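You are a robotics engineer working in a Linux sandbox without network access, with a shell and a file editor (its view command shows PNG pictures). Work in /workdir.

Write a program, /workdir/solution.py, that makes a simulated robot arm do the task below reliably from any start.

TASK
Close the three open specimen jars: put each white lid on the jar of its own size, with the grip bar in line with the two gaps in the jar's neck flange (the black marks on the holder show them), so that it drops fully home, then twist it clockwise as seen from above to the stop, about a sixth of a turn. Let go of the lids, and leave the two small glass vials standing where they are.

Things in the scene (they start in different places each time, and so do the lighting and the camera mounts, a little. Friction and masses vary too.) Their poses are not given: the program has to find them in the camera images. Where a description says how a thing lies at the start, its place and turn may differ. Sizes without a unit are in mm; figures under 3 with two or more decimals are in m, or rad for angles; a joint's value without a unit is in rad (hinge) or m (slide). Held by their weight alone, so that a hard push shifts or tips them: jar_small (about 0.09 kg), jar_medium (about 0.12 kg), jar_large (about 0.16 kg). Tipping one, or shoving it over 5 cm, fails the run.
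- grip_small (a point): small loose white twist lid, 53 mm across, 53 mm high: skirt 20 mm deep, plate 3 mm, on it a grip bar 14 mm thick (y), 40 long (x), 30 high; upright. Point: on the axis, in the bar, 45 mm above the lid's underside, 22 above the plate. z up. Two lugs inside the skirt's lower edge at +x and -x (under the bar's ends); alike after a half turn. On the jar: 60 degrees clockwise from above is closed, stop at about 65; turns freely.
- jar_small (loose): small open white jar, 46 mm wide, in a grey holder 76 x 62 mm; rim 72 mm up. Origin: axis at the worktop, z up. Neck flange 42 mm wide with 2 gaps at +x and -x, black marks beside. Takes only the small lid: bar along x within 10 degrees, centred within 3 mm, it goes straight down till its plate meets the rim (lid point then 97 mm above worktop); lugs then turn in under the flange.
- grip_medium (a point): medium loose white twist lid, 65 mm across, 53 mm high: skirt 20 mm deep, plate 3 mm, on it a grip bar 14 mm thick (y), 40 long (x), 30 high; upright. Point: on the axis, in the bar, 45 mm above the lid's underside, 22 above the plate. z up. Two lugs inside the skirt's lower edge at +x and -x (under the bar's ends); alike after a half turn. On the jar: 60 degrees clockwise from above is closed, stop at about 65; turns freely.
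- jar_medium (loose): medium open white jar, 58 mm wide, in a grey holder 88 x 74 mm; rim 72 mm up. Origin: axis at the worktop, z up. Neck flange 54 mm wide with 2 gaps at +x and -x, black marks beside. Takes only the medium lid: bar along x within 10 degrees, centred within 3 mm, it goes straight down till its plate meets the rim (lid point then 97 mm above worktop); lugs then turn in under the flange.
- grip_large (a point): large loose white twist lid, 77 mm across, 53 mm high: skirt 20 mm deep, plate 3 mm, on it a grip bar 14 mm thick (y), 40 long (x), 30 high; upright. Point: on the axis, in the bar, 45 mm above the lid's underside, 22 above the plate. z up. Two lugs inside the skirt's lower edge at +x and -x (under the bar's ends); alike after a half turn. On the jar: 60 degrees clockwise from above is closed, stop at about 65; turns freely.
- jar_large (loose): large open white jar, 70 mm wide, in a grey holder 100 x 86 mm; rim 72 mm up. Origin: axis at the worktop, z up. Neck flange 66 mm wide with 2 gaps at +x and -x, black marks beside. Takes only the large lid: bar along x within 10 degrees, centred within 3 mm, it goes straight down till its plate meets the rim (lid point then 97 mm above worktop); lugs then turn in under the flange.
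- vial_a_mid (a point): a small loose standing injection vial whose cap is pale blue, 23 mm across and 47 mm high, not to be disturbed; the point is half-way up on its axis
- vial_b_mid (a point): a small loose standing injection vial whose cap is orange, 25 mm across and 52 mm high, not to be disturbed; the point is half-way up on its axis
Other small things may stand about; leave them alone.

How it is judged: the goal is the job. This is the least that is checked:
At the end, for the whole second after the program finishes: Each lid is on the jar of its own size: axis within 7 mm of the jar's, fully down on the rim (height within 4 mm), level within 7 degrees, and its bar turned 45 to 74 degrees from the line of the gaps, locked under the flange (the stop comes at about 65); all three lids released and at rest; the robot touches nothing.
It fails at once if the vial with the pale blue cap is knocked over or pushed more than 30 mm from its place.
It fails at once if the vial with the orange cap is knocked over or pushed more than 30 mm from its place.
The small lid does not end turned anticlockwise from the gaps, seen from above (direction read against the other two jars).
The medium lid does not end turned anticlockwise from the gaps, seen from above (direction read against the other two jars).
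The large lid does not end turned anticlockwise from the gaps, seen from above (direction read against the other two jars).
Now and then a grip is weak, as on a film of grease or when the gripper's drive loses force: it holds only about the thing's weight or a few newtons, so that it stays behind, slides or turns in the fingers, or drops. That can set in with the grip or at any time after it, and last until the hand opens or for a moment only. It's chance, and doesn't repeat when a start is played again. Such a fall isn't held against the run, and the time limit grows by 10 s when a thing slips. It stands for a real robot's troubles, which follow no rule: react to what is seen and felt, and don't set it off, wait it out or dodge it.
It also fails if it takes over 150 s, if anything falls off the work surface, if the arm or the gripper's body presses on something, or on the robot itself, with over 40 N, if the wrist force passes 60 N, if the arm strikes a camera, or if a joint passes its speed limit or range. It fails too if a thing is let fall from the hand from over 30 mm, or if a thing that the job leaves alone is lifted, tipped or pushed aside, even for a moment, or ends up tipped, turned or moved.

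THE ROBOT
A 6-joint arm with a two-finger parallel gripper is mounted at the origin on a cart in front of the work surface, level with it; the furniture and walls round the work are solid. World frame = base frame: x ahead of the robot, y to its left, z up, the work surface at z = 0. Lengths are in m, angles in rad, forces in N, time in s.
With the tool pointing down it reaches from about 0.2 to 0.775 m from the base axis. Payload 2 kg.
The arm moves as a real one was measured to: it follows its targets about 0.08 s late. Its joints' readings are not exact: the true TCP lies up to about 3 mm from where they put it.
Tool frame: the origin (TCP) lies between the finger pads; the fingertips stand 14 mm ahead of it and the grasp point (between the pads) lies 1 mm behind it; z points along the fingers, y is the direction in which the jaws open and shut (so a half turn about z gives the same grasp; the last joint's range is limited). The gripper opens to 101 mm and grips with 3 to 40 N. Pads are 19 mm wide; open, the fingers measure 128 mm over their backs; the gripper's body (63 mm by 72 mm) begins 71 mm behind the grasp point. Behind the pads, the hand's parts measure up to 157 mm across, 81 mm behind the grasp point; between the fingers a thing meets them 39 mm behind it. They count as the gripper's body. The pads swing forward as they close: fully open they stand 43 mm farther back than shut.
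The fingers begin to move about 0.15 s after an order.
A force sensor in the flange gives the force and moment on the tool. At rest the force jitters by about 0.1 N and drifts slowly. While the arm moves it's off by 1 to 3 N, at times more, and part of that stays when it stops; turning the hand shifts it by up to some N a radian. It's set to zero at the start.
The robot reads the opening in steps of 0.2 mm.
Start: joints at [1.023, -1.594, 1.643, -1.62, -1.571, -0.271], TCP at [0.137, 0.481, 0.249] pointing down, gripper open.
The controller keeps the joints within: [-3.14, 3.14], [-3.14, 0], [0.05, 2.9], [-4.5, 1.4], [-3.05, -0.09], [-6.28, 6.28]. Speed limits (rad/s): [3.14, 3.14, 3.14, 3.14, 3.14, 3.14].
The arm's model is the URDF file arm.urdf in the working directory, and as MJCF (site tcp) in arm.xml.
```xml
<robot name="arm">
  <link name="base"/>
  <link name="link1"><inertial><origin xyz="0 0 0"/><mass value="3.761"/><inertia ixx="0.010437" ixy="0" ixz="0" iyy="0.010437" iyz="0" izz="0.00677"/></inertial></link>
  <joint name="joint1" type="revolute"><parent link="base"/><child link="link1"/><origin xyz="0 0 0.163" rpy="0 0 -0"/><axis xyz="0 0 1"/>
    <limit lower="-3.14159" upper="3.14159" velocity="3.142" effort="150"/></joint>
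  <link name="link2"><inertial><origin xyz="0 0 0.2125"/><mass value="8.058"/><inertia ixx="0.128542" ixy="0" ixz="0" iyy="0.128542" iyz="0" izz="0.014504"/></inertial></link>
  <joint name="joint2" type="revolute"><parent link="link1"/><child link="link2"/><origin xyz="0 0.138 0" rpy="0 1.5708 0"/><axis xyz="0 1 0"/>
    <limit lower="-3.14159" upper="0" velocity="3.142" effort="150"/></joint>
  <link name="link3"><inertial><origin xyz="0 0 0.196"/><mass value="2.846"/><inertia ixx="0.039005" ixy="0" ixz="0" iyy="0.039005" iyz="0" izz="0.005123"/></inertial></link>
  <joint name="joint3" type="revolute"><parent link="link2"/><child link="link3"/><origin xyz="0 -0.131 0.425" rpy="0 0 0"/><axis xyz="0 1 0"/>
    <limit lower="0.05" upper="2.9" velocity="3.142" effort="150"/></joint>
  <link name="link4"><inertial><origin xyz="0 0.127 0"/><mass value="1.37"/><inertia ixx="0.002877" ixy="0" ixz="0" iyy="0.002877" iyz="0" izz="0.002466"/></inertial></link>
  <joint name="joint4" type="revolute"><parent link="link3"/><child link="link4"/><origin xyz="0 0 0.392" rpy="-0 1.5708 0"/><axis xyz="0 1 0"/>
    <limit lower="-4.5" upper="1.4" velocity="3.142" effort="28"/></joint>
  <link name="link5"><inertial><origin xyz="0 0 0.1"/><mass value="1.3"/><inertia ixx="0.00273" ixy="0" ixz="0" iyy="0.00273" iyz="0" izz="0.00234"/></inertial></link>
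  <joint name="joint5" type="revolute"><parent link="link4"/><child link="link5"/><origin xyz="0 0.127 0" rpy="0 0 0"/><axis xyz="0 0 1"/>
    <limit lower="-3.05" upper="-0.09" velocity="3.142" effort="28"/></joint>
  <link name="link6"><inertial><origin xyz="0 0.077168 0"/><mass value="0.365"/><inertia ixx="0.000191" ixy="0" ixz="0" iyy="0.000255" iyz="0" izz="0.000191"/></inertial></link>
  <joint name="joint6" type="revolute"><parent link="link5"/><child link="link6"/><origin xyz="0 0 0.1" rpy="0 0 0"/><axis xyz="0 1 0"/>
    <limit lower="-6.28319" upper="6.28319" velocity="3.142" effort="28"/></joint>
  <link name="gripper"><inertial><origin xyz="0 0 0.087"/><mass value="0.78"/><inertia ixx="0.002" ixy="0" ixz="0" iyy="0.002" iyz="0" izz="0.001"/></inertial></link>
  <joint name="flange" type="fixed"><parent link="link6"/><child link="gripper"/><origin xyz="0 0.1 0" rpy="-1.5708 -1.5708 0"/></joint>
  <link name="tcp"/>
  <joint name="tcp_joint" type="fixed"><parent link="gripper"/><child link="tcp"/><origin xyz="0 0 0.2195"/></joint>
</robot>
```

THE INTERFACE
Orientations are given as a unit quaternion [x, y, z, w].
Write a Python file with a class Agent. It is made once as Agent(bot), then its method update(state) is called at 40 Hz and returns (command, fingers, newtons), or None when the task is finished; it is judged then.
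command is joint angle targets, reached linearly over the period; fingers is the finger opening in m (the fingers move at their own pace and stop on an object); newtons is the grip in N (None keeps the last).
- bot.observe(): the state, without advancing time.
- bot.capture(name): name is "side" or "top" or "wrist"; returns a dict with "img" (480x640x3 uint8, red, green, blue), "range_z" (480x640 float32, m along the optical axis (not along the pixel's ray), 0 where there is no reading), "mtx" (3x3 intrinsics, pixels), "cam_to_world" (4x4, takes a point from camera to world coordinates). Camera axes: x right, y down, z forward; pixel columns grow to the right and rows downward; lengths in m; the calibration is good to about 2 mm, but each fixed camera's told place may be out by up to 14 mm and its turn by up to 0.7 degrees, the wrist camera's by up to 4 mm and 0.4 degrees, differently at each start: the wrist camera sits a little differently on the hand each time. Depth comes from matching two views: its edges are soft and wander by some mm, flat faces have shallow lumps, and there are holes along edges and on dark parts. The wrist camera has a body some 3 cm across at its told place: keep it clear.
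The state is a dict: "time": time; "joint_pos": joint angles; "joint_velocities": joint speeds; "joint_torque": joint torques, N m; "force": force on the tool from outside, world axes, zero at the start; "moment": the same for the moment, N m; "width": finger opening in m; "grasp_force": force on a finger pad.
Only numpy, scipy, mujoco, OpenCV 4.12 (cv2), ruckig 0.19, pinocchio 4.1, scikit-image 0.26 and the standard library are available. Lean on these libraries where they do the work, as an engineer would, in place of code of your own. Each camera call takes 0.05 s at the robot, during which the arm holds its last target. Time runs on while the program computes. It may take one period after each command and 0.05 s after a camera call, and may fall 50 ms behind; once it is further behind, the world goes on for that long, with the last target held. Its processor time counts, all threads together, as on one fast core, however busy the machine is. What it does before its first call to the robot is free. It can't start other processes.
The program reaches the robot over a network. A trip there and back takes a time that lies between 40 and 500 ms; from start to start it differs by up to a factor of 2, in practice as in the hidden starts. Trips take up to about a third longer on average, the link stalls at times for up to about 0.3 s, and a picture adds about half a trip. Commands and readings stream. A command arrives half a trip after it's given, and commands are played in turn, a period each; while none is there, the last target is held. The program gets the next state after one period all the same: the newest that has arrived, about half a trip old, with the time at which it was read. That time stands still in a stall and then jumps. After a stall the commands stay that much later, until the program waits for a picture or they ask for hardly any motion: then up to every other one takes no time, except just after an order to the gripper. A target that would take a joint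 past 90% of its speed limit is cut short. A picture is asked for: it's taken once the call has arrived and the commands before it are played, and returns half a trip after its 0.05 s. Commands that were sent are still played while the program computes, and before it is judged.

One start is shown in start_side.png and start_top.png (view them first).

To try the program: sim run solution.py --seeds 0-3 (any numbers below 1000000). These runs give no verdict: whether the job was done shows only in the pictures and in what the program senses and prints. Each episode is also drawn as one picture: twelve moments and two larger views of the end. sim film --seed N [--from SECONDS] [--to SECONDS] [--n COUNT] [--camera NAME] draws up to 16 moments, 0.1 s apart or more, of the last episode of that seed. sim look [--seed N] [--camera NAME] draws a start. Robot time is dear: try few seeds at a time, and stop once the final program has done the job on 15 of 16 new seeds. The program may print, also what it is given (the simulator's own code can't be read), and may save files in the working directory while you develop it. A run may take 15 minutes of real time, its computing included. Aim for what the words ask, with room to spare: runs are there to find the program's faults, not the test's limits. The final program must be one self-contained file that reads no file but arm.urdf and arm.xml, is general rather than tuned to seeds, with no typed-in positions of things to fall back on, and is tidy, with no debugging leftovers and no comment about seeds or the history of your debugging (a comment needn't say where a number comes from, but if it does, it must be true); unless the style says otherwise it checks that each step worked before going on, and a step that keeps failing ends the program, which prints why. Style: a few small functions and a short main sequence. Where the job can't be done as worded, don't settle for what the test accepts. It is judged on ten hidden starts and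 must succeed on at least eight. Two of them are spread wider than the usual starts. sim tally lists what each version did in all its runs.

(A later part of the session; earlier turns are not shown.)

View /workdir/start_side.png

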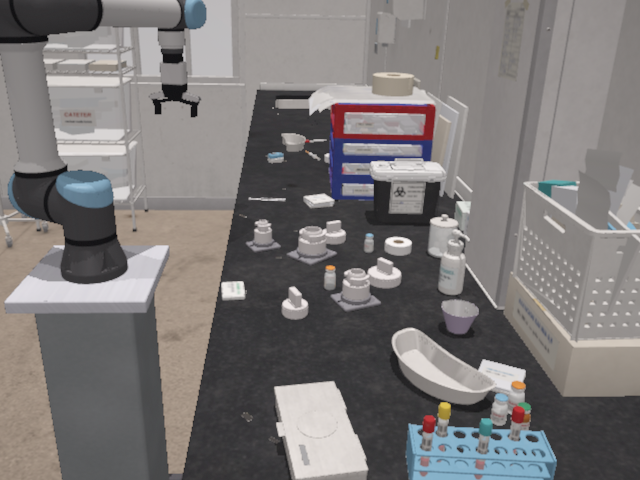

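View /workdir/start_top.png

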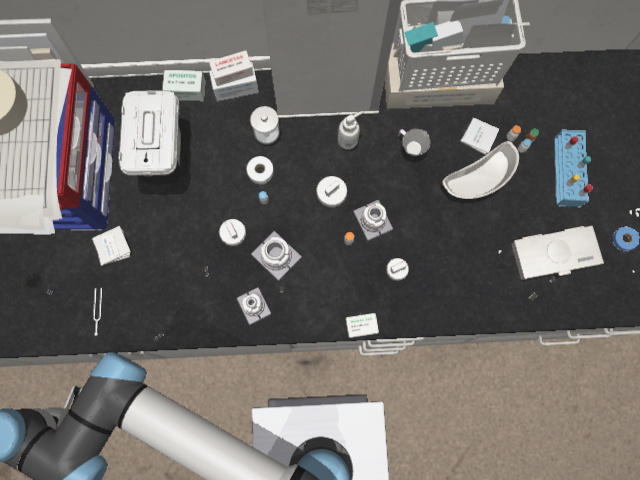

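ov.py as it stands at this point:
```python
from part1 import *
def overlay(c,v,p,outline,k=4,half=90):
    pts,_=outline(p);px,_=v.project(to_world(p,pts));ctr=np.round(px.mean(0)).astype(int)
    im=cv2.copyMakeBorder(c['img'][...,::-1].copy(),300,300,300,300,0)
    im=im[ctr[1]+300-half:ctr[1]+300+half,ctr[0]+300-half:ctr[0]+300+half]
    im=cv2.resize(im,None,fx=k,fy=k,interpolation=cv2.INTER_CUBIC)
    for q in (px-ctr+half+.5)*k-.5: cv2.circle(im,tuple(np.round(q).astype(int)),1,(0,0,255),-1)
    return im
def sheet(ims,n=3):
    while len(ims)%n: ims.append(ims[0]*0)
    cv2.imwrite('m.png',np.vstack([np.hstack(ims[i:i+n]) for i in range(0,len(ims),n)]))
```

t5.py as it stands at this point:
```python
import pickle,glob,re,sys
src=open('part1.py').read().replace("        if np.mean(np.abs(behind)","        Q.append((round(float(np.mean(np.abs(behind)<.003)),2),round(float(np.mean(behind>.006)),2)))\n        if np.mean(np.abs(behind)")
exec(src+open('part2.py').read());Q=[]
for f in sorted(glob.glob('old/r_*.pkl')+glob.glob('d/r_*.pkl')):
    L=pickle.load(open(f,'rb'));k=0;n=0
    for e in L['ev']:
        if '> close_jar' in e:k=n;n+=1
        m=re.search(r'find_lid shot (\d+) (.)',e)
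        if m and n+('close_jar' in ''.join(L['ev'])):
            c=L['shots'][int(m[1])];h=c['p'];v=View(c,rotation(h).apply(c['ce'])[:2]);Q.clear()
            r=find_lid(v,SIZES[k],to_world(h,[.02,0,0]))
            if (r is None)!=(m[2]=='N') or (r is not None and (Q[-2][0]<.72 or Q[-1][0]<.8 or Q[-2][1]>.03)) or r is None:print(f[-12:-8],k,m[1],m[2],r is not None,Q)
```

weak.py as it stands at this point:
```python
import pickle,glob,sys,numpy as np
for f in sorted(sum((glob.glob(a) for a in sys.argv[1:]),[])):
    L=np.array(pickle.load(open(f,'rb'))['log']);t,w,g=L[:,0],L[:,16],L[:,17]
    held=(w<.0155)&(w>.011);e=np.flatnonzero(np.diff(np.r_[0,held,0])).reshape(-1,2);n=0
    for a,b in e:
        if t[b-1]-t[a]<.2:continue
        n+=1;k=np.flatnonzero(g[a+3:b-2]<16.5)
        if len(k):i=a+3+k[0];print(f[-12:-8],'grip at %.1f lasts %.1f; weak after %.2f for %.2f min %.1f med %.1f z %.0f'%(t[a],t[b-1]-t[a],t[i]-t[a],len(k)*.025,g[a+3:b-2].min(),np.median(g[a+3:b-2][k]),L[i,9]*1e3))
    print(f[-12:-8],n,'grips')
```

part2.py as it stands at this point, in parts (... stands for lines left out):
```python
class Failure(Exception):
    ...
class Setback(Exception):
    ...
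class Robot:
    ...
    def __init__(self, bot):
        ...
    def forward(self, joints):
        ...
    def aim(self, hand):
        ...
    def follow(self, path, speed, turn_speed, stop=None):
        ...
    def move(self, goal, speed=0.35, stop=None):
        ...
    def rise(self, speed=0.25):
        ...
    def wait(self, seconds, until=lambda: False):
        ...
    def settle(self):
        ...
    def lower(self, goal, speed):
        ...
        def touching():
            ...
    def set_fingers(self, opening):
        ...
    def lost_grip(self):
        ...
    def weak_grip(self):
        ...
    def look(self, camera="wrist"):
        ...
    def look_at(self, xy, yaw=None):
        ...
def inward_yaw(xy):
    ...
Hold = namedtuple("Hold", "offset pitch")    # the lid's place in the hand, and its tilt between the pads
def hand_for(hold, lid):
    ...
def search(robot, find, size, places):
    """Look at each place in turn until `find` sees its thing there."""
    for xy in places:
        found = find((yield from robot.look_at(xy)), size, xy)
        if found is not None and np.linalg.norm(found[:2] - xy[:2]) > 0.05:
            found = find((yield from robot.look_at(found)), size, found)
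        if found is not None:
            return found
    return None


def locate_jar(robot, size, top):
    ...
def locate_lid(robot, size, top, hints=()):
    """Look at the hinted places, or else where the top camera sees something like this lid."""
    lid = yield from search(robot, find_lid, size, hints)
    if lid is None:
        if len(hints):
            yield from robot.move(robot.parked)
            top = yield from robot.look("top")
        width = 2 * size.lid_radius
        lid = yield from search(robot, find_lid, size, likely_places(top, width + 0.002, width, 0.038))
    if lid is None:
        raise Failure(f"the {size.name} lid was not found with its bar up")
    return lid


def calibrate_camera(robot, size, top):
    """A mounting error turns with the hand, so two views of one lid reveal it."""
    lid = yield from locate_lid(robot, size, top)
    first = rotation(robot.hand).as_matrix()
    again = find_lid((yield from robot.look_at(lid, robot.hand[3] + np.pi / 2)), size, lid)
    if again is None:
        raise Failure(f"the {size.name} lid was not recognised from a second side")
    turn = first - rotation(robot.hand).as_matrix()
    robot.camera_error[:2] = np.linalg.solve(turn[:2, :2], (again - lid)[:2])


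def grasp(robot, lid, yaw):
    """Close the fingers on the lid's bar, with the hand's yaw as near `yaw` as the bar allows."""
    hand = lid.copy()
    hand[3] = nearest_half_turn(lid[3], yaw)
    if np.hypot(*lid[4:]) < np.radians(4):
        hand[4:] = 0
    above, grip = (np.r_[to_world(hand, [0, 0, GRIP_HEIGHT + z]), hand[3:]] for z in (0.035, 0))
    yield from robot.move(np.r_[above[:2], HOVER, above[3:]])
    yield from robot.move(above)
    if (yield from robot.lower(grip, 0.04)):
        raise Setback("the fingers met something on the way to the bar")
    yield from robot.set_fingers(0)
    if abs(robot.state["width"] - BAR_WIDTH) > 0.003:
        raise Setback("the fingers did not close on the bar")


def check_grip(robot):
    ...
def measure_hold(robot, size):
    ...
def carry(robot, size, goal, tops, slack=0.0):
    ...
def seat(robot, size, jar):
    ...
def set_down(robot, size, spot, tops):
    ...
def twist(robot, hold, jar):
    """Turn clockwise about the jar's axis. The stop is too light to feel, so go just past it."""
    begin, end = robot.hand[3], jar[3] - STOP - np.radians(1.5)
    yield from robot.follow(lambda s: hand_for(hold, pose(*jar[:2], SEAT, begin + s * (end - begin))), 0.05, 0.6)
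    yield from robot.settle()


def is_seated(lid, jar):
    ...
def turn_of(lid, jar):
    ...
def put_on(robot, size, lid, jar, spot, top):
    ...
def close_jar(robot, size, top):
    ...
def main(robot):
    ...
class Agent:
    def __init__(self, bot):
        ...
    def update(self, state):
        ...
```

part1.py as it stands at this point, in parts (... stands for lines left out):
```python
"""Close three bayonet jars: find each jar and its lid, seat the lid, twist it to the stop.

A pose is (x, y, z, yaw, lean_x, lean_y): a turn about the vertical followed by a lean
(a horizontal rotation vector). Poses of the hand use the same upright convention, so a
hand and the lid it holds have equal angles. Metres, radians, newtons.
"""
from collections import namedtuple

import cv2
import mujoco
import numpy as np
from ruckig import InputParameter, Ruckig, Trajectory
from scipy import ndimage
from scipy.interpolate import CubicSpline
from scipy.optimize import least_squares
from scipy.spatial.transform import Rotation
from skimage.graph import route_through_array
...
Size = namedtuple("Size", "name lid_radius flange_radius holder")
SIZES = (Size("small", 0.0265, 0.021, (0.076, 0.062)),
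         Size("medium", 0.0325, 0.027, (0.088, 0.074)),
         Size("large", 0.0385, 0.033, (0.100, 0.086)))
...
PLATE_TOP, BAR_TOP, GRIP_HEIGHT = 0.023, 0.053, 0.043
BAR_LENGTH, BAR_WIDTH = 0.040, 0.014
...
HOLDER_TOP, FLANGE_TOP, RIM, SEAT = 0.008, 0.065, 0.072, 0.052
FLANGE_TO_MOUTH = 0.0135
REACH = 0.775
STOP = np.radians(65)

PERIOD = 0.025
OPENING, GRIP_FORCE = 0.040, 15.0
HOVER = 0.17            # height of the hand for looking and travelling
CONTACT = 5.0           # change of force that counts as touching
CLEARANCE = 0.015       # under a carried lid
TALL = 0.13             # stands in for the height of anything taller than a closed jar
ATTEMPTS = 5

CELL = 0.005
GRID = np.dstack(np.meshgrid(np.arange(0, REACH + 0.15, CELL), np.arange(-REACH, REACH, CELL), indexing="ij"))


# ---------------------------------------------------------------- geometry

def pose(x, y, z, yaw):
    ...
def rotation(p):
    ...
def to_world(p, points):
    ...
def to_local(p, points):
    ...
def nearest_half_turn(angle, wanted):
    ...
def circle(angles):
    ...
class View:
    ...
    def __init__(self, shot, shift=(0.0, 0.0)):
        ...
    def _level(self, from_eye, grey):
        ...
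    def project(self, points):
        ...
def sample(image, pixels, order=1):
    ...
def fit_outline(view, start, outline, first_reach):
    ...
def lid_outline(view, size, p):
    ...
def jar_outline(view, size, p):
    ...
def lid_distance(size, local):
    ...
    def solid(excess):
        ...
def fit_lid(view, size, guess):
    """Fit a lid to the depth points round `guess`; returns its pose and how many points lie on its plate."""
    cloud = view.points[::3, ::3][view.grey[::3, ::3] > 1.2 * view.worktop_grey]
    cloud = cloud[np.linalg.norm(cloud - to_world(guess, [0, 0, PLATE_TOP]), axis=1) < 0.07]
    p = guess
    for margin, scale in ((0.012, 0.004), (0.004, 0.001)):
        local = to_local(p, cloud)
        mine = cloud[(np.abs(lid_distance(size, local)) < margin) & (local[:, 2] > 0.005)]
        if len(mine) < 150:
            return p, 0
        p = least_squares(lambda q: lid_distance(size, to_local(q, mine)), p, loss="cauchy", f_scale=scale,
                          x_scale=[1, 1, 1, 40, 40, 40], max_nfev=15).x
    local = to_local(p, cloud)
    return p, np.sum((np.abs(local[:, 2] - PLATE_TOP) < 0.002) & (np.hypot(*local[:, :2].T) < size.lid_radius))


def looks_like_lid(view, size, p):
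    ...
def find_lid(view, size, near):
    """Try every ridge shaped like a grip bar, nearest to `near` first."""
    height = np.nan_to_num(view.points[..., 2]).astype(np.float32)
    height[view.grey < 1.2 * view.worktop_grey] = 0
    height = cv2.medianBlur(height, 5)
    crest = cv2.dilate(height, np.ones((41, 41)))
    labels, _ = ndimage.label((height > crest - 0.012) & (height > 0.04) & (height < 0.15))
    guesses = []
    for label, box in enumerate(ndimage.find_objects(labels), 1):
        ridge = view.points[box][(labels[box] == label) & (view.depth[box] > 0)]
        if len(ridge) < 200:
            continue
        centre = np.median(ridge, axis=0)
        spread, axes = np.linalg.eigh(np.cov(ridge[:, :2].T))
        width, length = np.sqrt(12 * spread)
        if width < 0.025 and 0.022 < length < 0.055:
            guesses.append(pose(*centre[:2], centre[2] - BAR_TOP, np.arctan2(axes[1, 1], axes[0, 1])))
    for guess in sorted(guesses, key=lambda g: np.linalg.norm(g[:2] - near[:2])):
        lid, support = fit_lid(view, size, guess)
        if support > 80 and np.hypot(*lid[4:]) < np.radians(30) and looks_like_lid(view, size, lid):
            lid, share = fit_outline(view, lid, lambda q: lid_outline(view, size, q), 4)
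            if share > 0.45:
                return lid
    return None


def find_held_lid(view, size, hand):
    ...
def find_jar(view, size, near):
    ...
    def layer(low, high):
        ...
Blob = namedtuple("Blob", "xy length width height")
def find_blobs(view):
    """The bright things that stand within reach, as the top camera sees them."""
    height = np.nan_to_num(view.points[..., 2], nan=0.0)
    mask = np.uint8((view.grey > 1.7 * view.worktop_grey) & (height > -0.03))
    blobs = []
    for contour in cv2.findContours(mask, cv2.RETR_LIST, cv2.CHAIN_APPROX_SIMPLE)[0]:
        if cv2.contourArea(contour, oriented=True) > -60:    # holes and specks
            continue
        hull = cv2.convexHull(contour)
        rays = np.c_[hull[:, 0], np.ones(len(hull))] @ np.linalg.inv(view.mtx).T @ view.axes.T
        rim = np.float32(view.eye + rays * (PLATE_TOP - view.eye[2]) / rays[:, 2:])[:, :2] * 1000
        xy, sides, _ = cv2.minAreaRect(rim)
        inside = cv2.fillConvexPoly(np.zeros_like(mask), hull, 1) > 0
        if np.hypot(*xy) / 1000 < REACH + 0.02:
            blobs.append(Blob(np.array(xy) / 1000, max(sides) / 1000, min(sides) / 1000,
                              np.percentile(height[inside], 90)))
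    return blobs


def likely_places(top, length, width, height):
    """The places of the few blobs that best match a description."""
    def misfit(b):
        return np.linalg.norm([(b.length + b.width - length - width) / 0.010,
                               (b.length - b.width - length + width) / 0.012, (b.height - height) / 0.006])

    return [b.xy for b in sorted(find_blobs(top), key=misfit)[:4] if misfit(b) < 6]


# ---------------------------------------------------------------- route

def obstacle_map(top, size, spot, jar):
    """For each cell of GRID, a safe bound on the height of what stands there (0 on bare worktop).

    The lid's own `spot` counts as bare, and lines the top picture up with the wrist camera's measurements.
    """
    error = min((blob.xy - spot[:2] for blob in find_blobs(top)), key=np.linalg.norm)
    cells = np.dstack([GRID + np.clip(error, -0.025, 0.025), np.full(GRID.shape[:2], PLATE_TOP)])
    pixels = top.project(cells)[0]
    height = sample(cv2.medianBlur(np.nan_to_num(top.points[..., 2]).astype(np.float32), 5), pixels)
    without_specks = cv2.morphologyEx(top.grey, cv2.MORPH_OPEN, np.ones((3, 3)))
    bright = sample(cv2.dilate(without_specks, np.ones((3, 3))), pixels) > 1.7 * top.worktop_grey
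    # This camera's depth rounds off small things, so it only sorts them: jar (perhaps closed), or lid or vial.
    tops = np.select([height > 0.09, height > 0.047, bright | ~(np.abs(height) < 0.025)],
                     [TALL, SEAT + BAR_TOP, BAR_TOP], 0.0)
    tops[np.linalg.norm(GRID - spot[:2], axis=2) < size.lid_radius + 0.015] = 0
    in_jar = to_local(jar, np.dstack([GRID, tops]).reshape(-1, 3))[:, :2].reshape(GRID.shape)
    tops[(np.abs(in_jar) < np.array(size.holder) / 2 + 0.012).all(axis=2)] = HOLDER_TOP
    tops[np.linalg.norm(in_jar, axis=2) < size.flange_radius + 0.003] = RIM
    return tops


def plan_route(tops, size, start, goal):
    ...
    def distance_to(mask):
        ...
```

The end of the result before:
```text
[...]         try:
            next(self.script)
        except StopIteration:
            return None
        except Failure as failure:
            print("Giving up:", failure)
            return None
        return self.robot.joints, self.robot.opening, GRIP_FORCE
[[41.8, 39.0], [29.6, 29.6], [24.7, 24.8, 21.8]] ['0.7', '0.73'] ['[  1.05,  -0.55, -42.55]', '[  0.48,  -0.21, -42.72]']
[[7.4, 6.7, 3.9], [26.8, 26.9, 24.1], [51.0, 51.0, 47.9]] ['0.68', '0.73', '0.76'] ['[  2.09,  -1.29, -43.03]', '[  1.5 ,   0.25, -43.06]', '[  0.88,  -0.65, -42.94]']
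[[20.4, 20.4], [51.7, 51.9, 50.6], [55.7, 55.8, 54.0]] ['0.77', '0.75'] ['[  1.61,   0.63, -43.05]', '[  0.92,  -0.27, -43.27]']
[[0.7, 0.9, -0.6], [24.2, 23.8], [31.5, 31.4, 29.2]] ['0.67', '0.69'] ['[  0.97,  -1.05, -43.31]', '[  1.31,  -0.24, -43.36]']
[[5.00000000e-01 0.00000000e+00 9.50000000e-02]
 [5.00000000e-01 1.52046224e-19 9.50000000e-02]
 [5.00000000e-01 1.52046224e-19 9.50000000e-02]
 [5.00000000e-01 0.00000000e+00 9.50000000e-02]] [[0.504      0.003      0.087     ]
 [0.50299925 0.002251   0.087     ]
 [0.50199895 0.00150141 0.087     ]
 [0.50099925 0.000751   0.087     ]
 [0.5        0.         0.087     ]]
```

```bash
cd /workdir; python3 - <<'E'
s=open('part2.py').read()
s=s.replace('''    """Look at each place in turn until `find` sees its thing there."""
    for xy in places:
        found = find((yield from robot.look_at(xy)), size, xy)
''','''    """Look at each place in turn, then again from another side, until `find` sees its thing there."""
    for turn, xy in product((0.0, -0.8), places):
        found = find((yield from robot.look_at(xy, inward_yaw(xy) + turn)), size, xy)
''')
a=s.index('    first = rotation(robot.hand)');b=s.index('def grasp(')
s=s[:a]+'''    first = robot.hand
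    for turn in (np.pi / 2, -np.pi / 2):
        again = find_lid((yield from robot.look_at(lid, first[3] + turn)), size, lid)
        if again is not None:
            change = rotation(first).as_matrix() - rotation(robot.hand).as_matrix()
            robot.camera_error[:2] = np.linalg.solve(change[:2, :2], (again - lid)[:2])
            return
    raise Failure(f"the {size.name} lid was not recognised from a second side")


'''+s[b:]
s=s.replace("np.radians(1.5)","np.radians(1)")
s=s.replace('''    yield from robot.follow(lambda s: hand_for(hold, pose(*jar[:2], SEAT, begin + s * (end - begin))), 0.05, 0.6)
    yield from robot.settle()''','''    yield from robot.follow(lambda s: hand_for(hold, pose(*jar[:2], SEAT, begin + s * (end - begin))), 0.05, 0.6)
    yield from robot.settle()''')
open('part2.py','w').write(s)
s=open('part1.py').read()
s=s.replace("from collections import namedtuple\n","from collections import namedtuple\nfrom itertools import product\n")
open('part1.py','w').write(s)
E
cat > probe2.py <<'E'
import pickle,zlib
class Agent:
    def __init__(s,bot):
        c=bot.capture('top');pickle.dump(c,open('d/top_%08x.pkl'%zlib.crc32(c['cam_to_world'].tobytes()),'wb'))
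    def update(s,st): return None
E
sim run probe2.py --seeds 100-123 | tail -1
cat > t6.py <<'E'
import pickle,glob
exec(open('part1.py').read().replace("return [b.xy for b in sorted","return [(b.xy,misfit(b)) for b in sorted"))
from ov import sheet
ims=[]
for f in sorted(glob.glob('d/top_*')):
    c=pickle.load(open(f,'rb'));v=View(c);im=c['img'][...,::-1].copy();o=[]
    for s in SIZES:
        for n,a in (('J',(*s.holder,.053)),('L',(2*s.lid_radius+.002,2*s.lid_radius,.038))):
            r=likely_places(v,*a);o.append('%.1f/%.1f'%(r[0][1],r[1][1] if len(r)>1 else 9))
            cv2.putText(im,n+s.name[0],tuple(np.int32(v.project(np.r_[r[0][0],.02])[0])+[-8,-18]),0,.45,(0,255,255))
    ims.append(im[70:350,130:500]);print(o,v.worktop_grey)
sheet(ims,5)
E
python3 t6.py
```

View /workdir/m.png

```text
24 run
['0.5/2.7', '0.8/2.5', '1.1/2.6', '0.2/1.6', '1.1/1.9', '0.4/1.9'] 55.0
['0.5/2.0', '0.9/2.7', '0.2/2.1', '0.9/2.0', '1.3/2.6', '0.7/2.4'] 57.0
['0.7/2.0', '0.9/2.6', '0.4/2.2', '0.2/2.5', '0.8/2.8', '0.1/2.2'] 60.0
['0.9/2.1', '0.1/2.4', '0.3/2.1', '0.5/2.3', '1.0/2.7', '0.1/2.5'] 54.0
['0.4/2.3', '0.5/2.7', '0.5/2.0', '0.8/1.9', '0.5/2.6', '0.7/2.3'] 54.0
['0.5/2.2', '0.6/2.6', '0.7/2.1', '0.6/1.8', '0.4/2.8', '0.5/2.2'] 52.0
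['0.2/2.7', '0.7/2.6', '1.2/2.2', '0.2/2.3', '0.3/2.0', '1.1/2.2'] 55.0
['1.4/1.9', '0.9/2.9', '1.0/1.9', '0.5/2.4', '0.5/3.4', '0.6/1.9'] 56.0
['1.0/1.8', '0.6/2.4', '0.7/2.2', '0.5/1.8', '0.9/3.0', '0.7/2.3'] 60.0
['0.6/2.3', '0.7/2.3', '0.8/2.0', '0.5/2.2', '0.4/2.7', '0.3/2.0'] 55.0
['0.5/2.4', '1.6/2.7', '0.5/2.1', '0.4/2.3', '0.6/2.3', '0.6/2.1'] 55.0
['0.3/1.9', '0.6/2.8', '0.9/2.4', '0.8/2.4', '0.7/2.5', '0.3/1.9'] 59.0
['0.9/2.7', '0.2/2.4', '0.5/2.7', '0.4/2.2', '1.8/2.2', '0.8/2.4'] 55.0
['1.2/2.9', '1.5/2.9', '0.7/2.2', '1.1/2.5', '1.2/2.0', '0.6/2.4'] 54.0
['1.1/1.9', '0.8/2.9', '1.3/2.2', '0.9/2.1', '0.4/1.9', '0.4/2.2'] 53.0
['0.8/2.4', '1.0/2.9', '0.9/1.8', '0.6/1.9', '0.6/2.4', '0.3/2.0'] 62.0
['0.6/2.3', '0.6/2.7', '0.8/2.3', '0.4/2.4', '0.6/2.7', '0.5/2.0'] 54.0
['0.4/2.2', '0.7/2.9', '0.2/2.1', '0.7/2.3', '0.5/2.6', '0.6/2.0'] 57.0
['1.1/1.2', '0.8/3.1', '1.8/3.0', '0.9/2.0', '1.2/3.9', '0.5/1.9'] 57.0
['0.4/1.9', '0.7/2.7', '0.3/2.3', '0.9/2.2', '1.0/2.6', '0.6/2.4'] 57.0
['0.6/2.5', '0.1/2.3', '1.1/1.9', '0.3/2.1', '0.9/2.8', '0.9/1.8'] 58.0
['0.7/2.1', '0.8/3.2', '0.7/1.9', '1.3/2.0', '0.9/2.8', '1.0/2.1'] 55.0
['0.4/1.9', '0.6/2.7', '0.9/2.8', '0.9/1.9', '0.7/2.7', '0.5/1.9'] 54.0
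['0.6/2.2', '0.5/2.5', '0.6/2.2', '0.6/2.3', '0.4/2.7', '0.6/2.5'] 61.0
```

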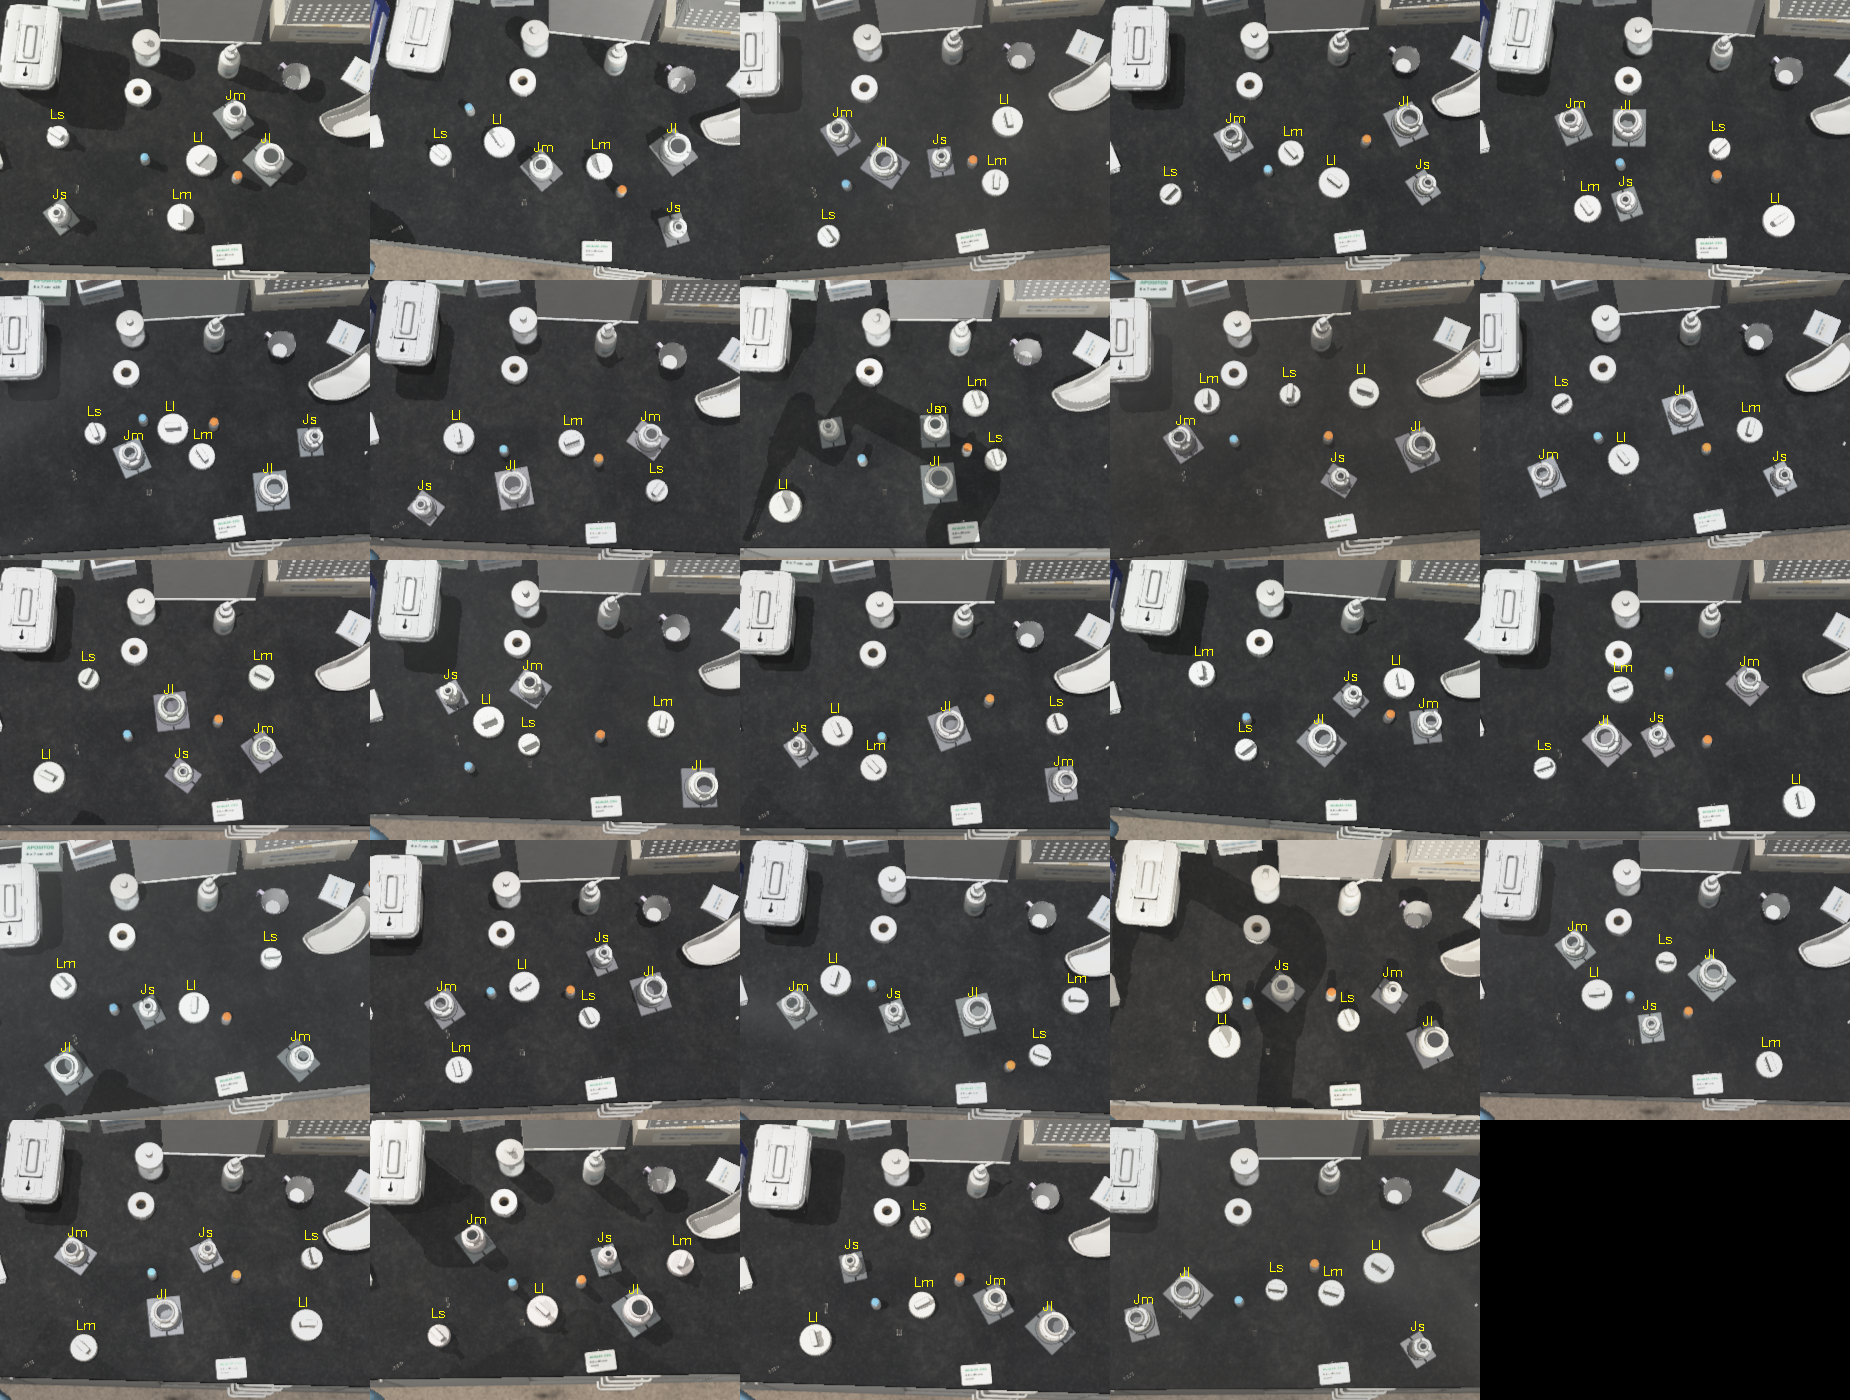

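```bash
cd /workdir; python3 - <<'E'
import pickle,glob,os
from part1 import *
from ov import sheet
F=sorted(glob.glob('d/top_*'));order=sorted(F,key=os.path.getmtime)
ims=[]
for i in (7,18,0):
    c=pickle.load(open(F[i],'rb'));v=View(c);print(i,100+order.index(F[i]));r=v.grey/v.worktop_grey
    ims+=[cv2.resize(x[90:340,150:480],None,fx=2,fy=2,interpolation=0) for x in (c['img'][...,::-1],cv2.applyColorMap(np.uint8(np.clip((r-.5)/2,0,1)*255),cv2.COLORMAP_TURBO),np.uint8(np.dstack([r>1.15,r>1.3,r>1.7]))*255)]
sheet(ims)
E
for s in 100 101 102 103 104 105 106 107 108 109 110 111 112 113 114 115 116 117 118 119 120 121 122 123; do :; done
```

View /workdir/m.png

```text
7 106
18 110
0 111
```

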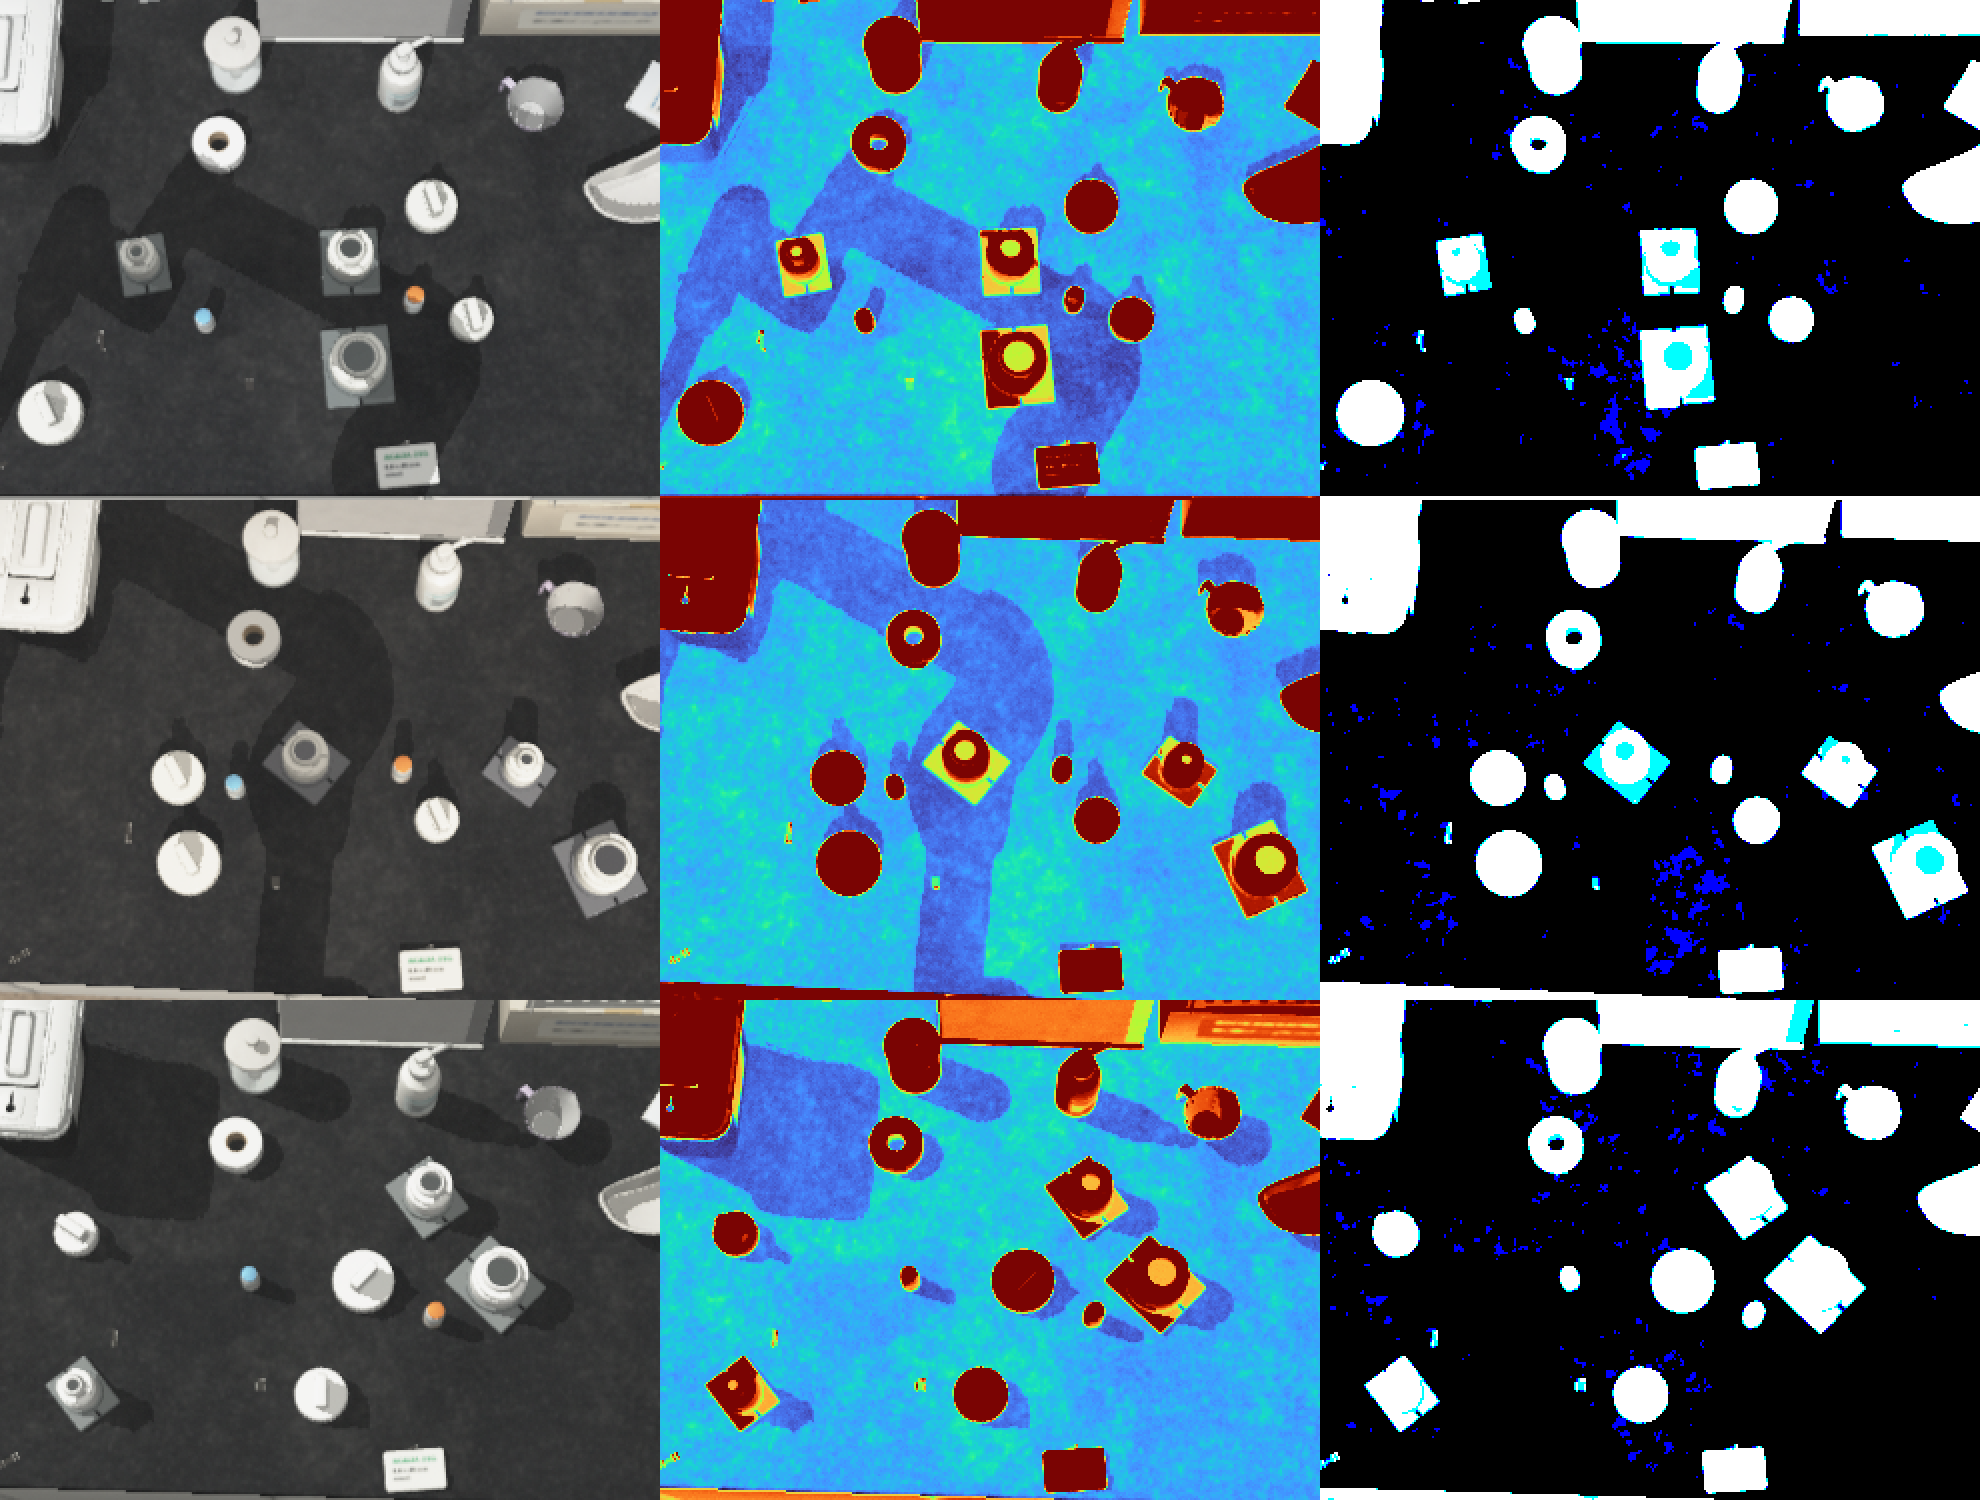

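```bash
cd /workdir; python3 - <<'E'
s=open('part1.py').read()
s=s.replace("1.7 * view.worktop_grey","BRIGHT * view.worktop_grey").replace("1.7 * top.worktop_grey","BRIGHT * top.worktop_grey").replace("1.2 * view.worktop_grey","BRIGHT * view.worktop_grey")
s=s.replace("ATTEMPTS = 5\n","BRIGHT = 1.35           # times the worktop's grey level: things are brighter than this, even in shadow\nATTEMPTS = 5\n")
s=s.replace("key=misfit)[:4]","key=misfit)[:5]")
open('part1.py','w').write(s)
s=open('part2.py').read()
s=s.replace("width = 2 * size.lid_radius\n","width = 2 * size.lid_radius + 0.002\n")
open('part2.py','w').write(s)
E
sed -i 's/2\*s.lid_radius+.002,2\*s.lid_radius,/2*s.lid_radius+.004,2*s.lid_radius+.002,/' t6.py; python3 t6.py; python3 t5.py | grep -v " N False"; mv d/r_* old;  cat part1.py part2.py hook.py > dev.py; sim run dev.py --seeds 106,110,111; grep -h "edge\|< measure" d/r*.txt | awk '/edge/{printf "%s ",$NF} /measure/{print}'; python3 weak.py 'd/r*.pkl'
```

```text
['0.4/2.7', '1.0/2.6', '1.2/2.3', '0.2/1.6', '1.3/1.7', '0.5/2.0'] 55.0
['0.6/1.8', '0.7/2.6', '0.2/2.1', '0.9/2.3', '1.4/2.4', '0.6/2.5'] 57.0
['0.4/2.3', '0.8/2.5', '0.2/2.5', '0.1/2.6', '0.8/2.5', '0.4/2.4'] 60.0
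['1.0/2.4', '0.1/2.4', '0.1/1.8', '0.4/2.1', '1.1/2.4', '0.3/2.4'] 54.0
['0.4/2.7', '0.4/2.6', '0.6/2.3', '0.7/2.1', '0.4/2.2', '0.8/2.3'] 54.0
['0.6/2.3', '0.3/2.6', '0.7/1.9', '0.5/2.2', '0.2/2.5', '0.4/2.1'] 52.0
['0.1/2.7', '0.7/2.5', '1.4/2.3', '0.2/2.3', '0.1/1.7', '1.1/2.2'] 55.0
['1.4/2.0', '0.8/2.7', '0.4/2.4', '0.5/2.5', '0.1/2.8', '0.3/2.1'] 56.0
['1.0/2.2', '0.6/2.5', '0.5/2.2', '0.4/1.7', '1.0/2.7', '0.6/2.3'] 60.0
['0.7/2.6', '0.6/2.4', '0.8/1.9', '0.5/2.3', '0.2/2.5', '0.2/2.0'] 55.0
['0.5/2.5', '1.5/2.6', '0.6/2.3', '0.3/2.3', '0.5/2.0', '0.7/2.2'] 55.0
['0.1/2.1', '0.6/2.7', '1.0/2.4', '0.7/2.5', '0.7/2.2', '0.2/1.8'] 59.0
['0.7/2.9', '0.3/2.2', '0.7/2.4', '0.5/2.2', '1.8/1.9', '0.8/2.4'] 55.0
['1.4/2.8', '1.4/3.2', '1.0/1.8', '1.3/2.6', '1.3/1.6', '0.4/2.1'] 54.0
['1.0/2.0', '0.7/2.9', '1.5/2.4', '0.9/2.2', '0.2/1.7', '0.4/2.1'] 53.0
['0.6/2.4', '0.8/2.9', '1.0/2.3', '0.5/2.1', '0.2/2.1', '0.1/2.0'] 62.0
['0.6/3.0', '0.6/2.4', '1.5/2.0', '0.3/2.4', '0.7/1.7', '0.4/2.4'] 54.0
['0.2/2.2', '0.7/2.8', '0.2/2.3', '0.6/2.4', '0.4/2.2', '0.7/2.1'] 57.0
['1.3/2.2', '0.7/2.7', '0.4/1.7', '0.7/2.2', '1.3/2.6', '0.4/2.3'] 57.0
['0.3/2.0', '0.6/2.6', '0.3/2.3', '0.8/2.2', '1.1/2.4', '0.4/2.5'] 57.0
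['0.7/2.5', '0.2/2.4', '1.1/1.9', '0.2/2.1', '0.9/2.6', '0.8/1.7'] 58.0
['0.7/2.4', '0.7/3.1', '0.5/1.8', '1.3/2.1', '1.1/2.5', '1.0/2.2'] 55.0
['0.1/2.0', '0.6/2.6', '0.9/2.4', '0.8/2.1', '0.8/2.3', '0.6/1.9'] 54.0
['0.8/2.1', '0.4/2.3', '0.6/2.0', '0.6/2.3', '0.4/2.2', '0.4/2.6'] 61.0
89cd 0 2 [ True [(0.71, 0.0), (1.0, 0.0)]
89cd 0 5 [ True [(0.65, 0.0), (1.0, 0.0)]
c168 0 4 [ True [(0.71, 0.0), (1.0, 0.0)]
e88e 0 4 [ True [(0.68, 0.0), (1.0, 0.0)]
3c35 1 17 [ False [(0.37, 0.25), (0.22, 0.11), (0.81, 0.0), (1.0, 0.0)]
aa25 0 1 [ True [(0.71, 0.0), (1.0, 0.0)]
d3fd 0 1 [ True [(0.71, 0.0), (1.0, 0.0)]
e674 0 2 [ True [(0.7, 0.0), (1.0, 0.0)]
seed 106: ran (74.91 s, 1.27 s of it while the program computed)
  peaks (forces smoothed over 0.04 s; joint_speed as a share of its limit): {'wrist_N': 16.9, 'joint_speed': 0.66}
  printed:
    small jar closed, lid turned 63 degrees
    medium jar closed, lid turned 64 degrees
    large jar closed, lid turned 66 degrees
    d/r_f1f09a06.pkl
seed 110: ran (73.16 s, 1.01 s of it while the program computed)
  peaks (forces smoothed over 0.04 s; joint_speed as a share of its limit): {'wrist_N': 17.66, 'joint_speed': 0.54}
  printed:
    small jar closed, lid turned 64 degrees
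    medium jar closed, lid turned 64 degrees
    large jar closed, lid turned 66 degrees
    d/r_d9c4849e.pkl
seed 111: ran (72.36 s, 1.18 s of it while the program computed)
  peaks (forces smoothed over 0.04 s; joint_speed as a share of its limit): {'wrist_N': 12.6, 'joint_speed': 0.5}
  printed:
    small jar closed, lid turned 64 degrees
    medium jar closed, lid turned 62 degrees
    large jar closed, lid turned 64 degrees
    d/r_7553a2d2.pkl
seed 106 drawn, picture: /workdir/pics/film_45_106.png
seed 110 drawn, picture: /workdir/pics/film_45_110.png
seed 111 drawn, picture: /workdir/pics/film_45_111.png
3 run
1.0 0.98 0.85 1.0 0.66  17.06 < measure_hold (array([  0.78,   0.06, -43.38]), 0.0) 
0.93 0.85 0.79 1.0 0.69  37.60 < measure_hold (array([  0.94,  -0.28, -43.42]), 0.0) 
0.76 0.96 0.8 1.0 0.72  61.27 < measure_hold (array([  1.41,  -0.21, -43.3 ]), 0.0) 
0.62 0.88 0.99 0.98 0.93 0.99 0.69  16.68 < measure_hold (array([  1.42,  -0.71, -43.17]), 0.0) 
0.88 0.81 0.93 0.99 0.66  40.75 < measure_hold (array([  1.64,  -0.03, -43.32]), 0.0) 
0.79 0.89 0.93 1.0 0.74  62.10 < measure_hold (array([  0.52,   0.51, -43.17]), 0.0) 
0.63 0.9 0.99 1.0 0.9 1.0 0.72  21.61 < measure_hold (array([  1.03,  -1.26, -43.64]), 0.0) 
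0.91 0.89 0.94 1.0 0.76  41.53 < measure_hold (array([  1.13,  -0.97, -43.54]), 0.0) 
0.76 0.99 0.91 1.0 0.78  63.77 < measure_hold (array([  0.89,  -0.66, -43.41]), 0.0) 
0.62 0.96 7553 grip at 14.3 lasts 10.2; weak after 0.08 for 9.80 min 13.1 med 13.1 z 43
7553 grip at 34.4 lasts 10.5; weak after 0.06 for 10.08 min 13.5 med 13.5 z 43
7553 grip at 56.1 lasts 12.5; weak after 0.09 for 12.03 min 13.0 med 13.0 z 43
7553 3 grips
d9c4 grip at 13.6 lasts 10.2; weak after 0.08 for 9.83 min 13.0 med 13.0 z 43
d9c4 grip at 34.6 lasts 13.3; weak after 0.08 for 12.95 min 12.8 med 12.9 z 43
d9c4 grip at 57.8 lasts 11.7; weak after 0.11 for 11.25 min 13.5 med 14.0 z 43
d9c4 3 grips
f1f0 grip at 15.3 lasts 13.7; weak after 0.07 for 13.23 min 13.4 med 13.4 z 43
f1f0 grip at 38.8 lasts 10.2; weak after 0.06 for 9.88 min 13.7 med 13.9 z 43
f1f0 grip at 59.5 lasts 11.7; weak after 0.08 for 11.25 min 13.0 med 13.0 z 43
f1f0 3 grips
```

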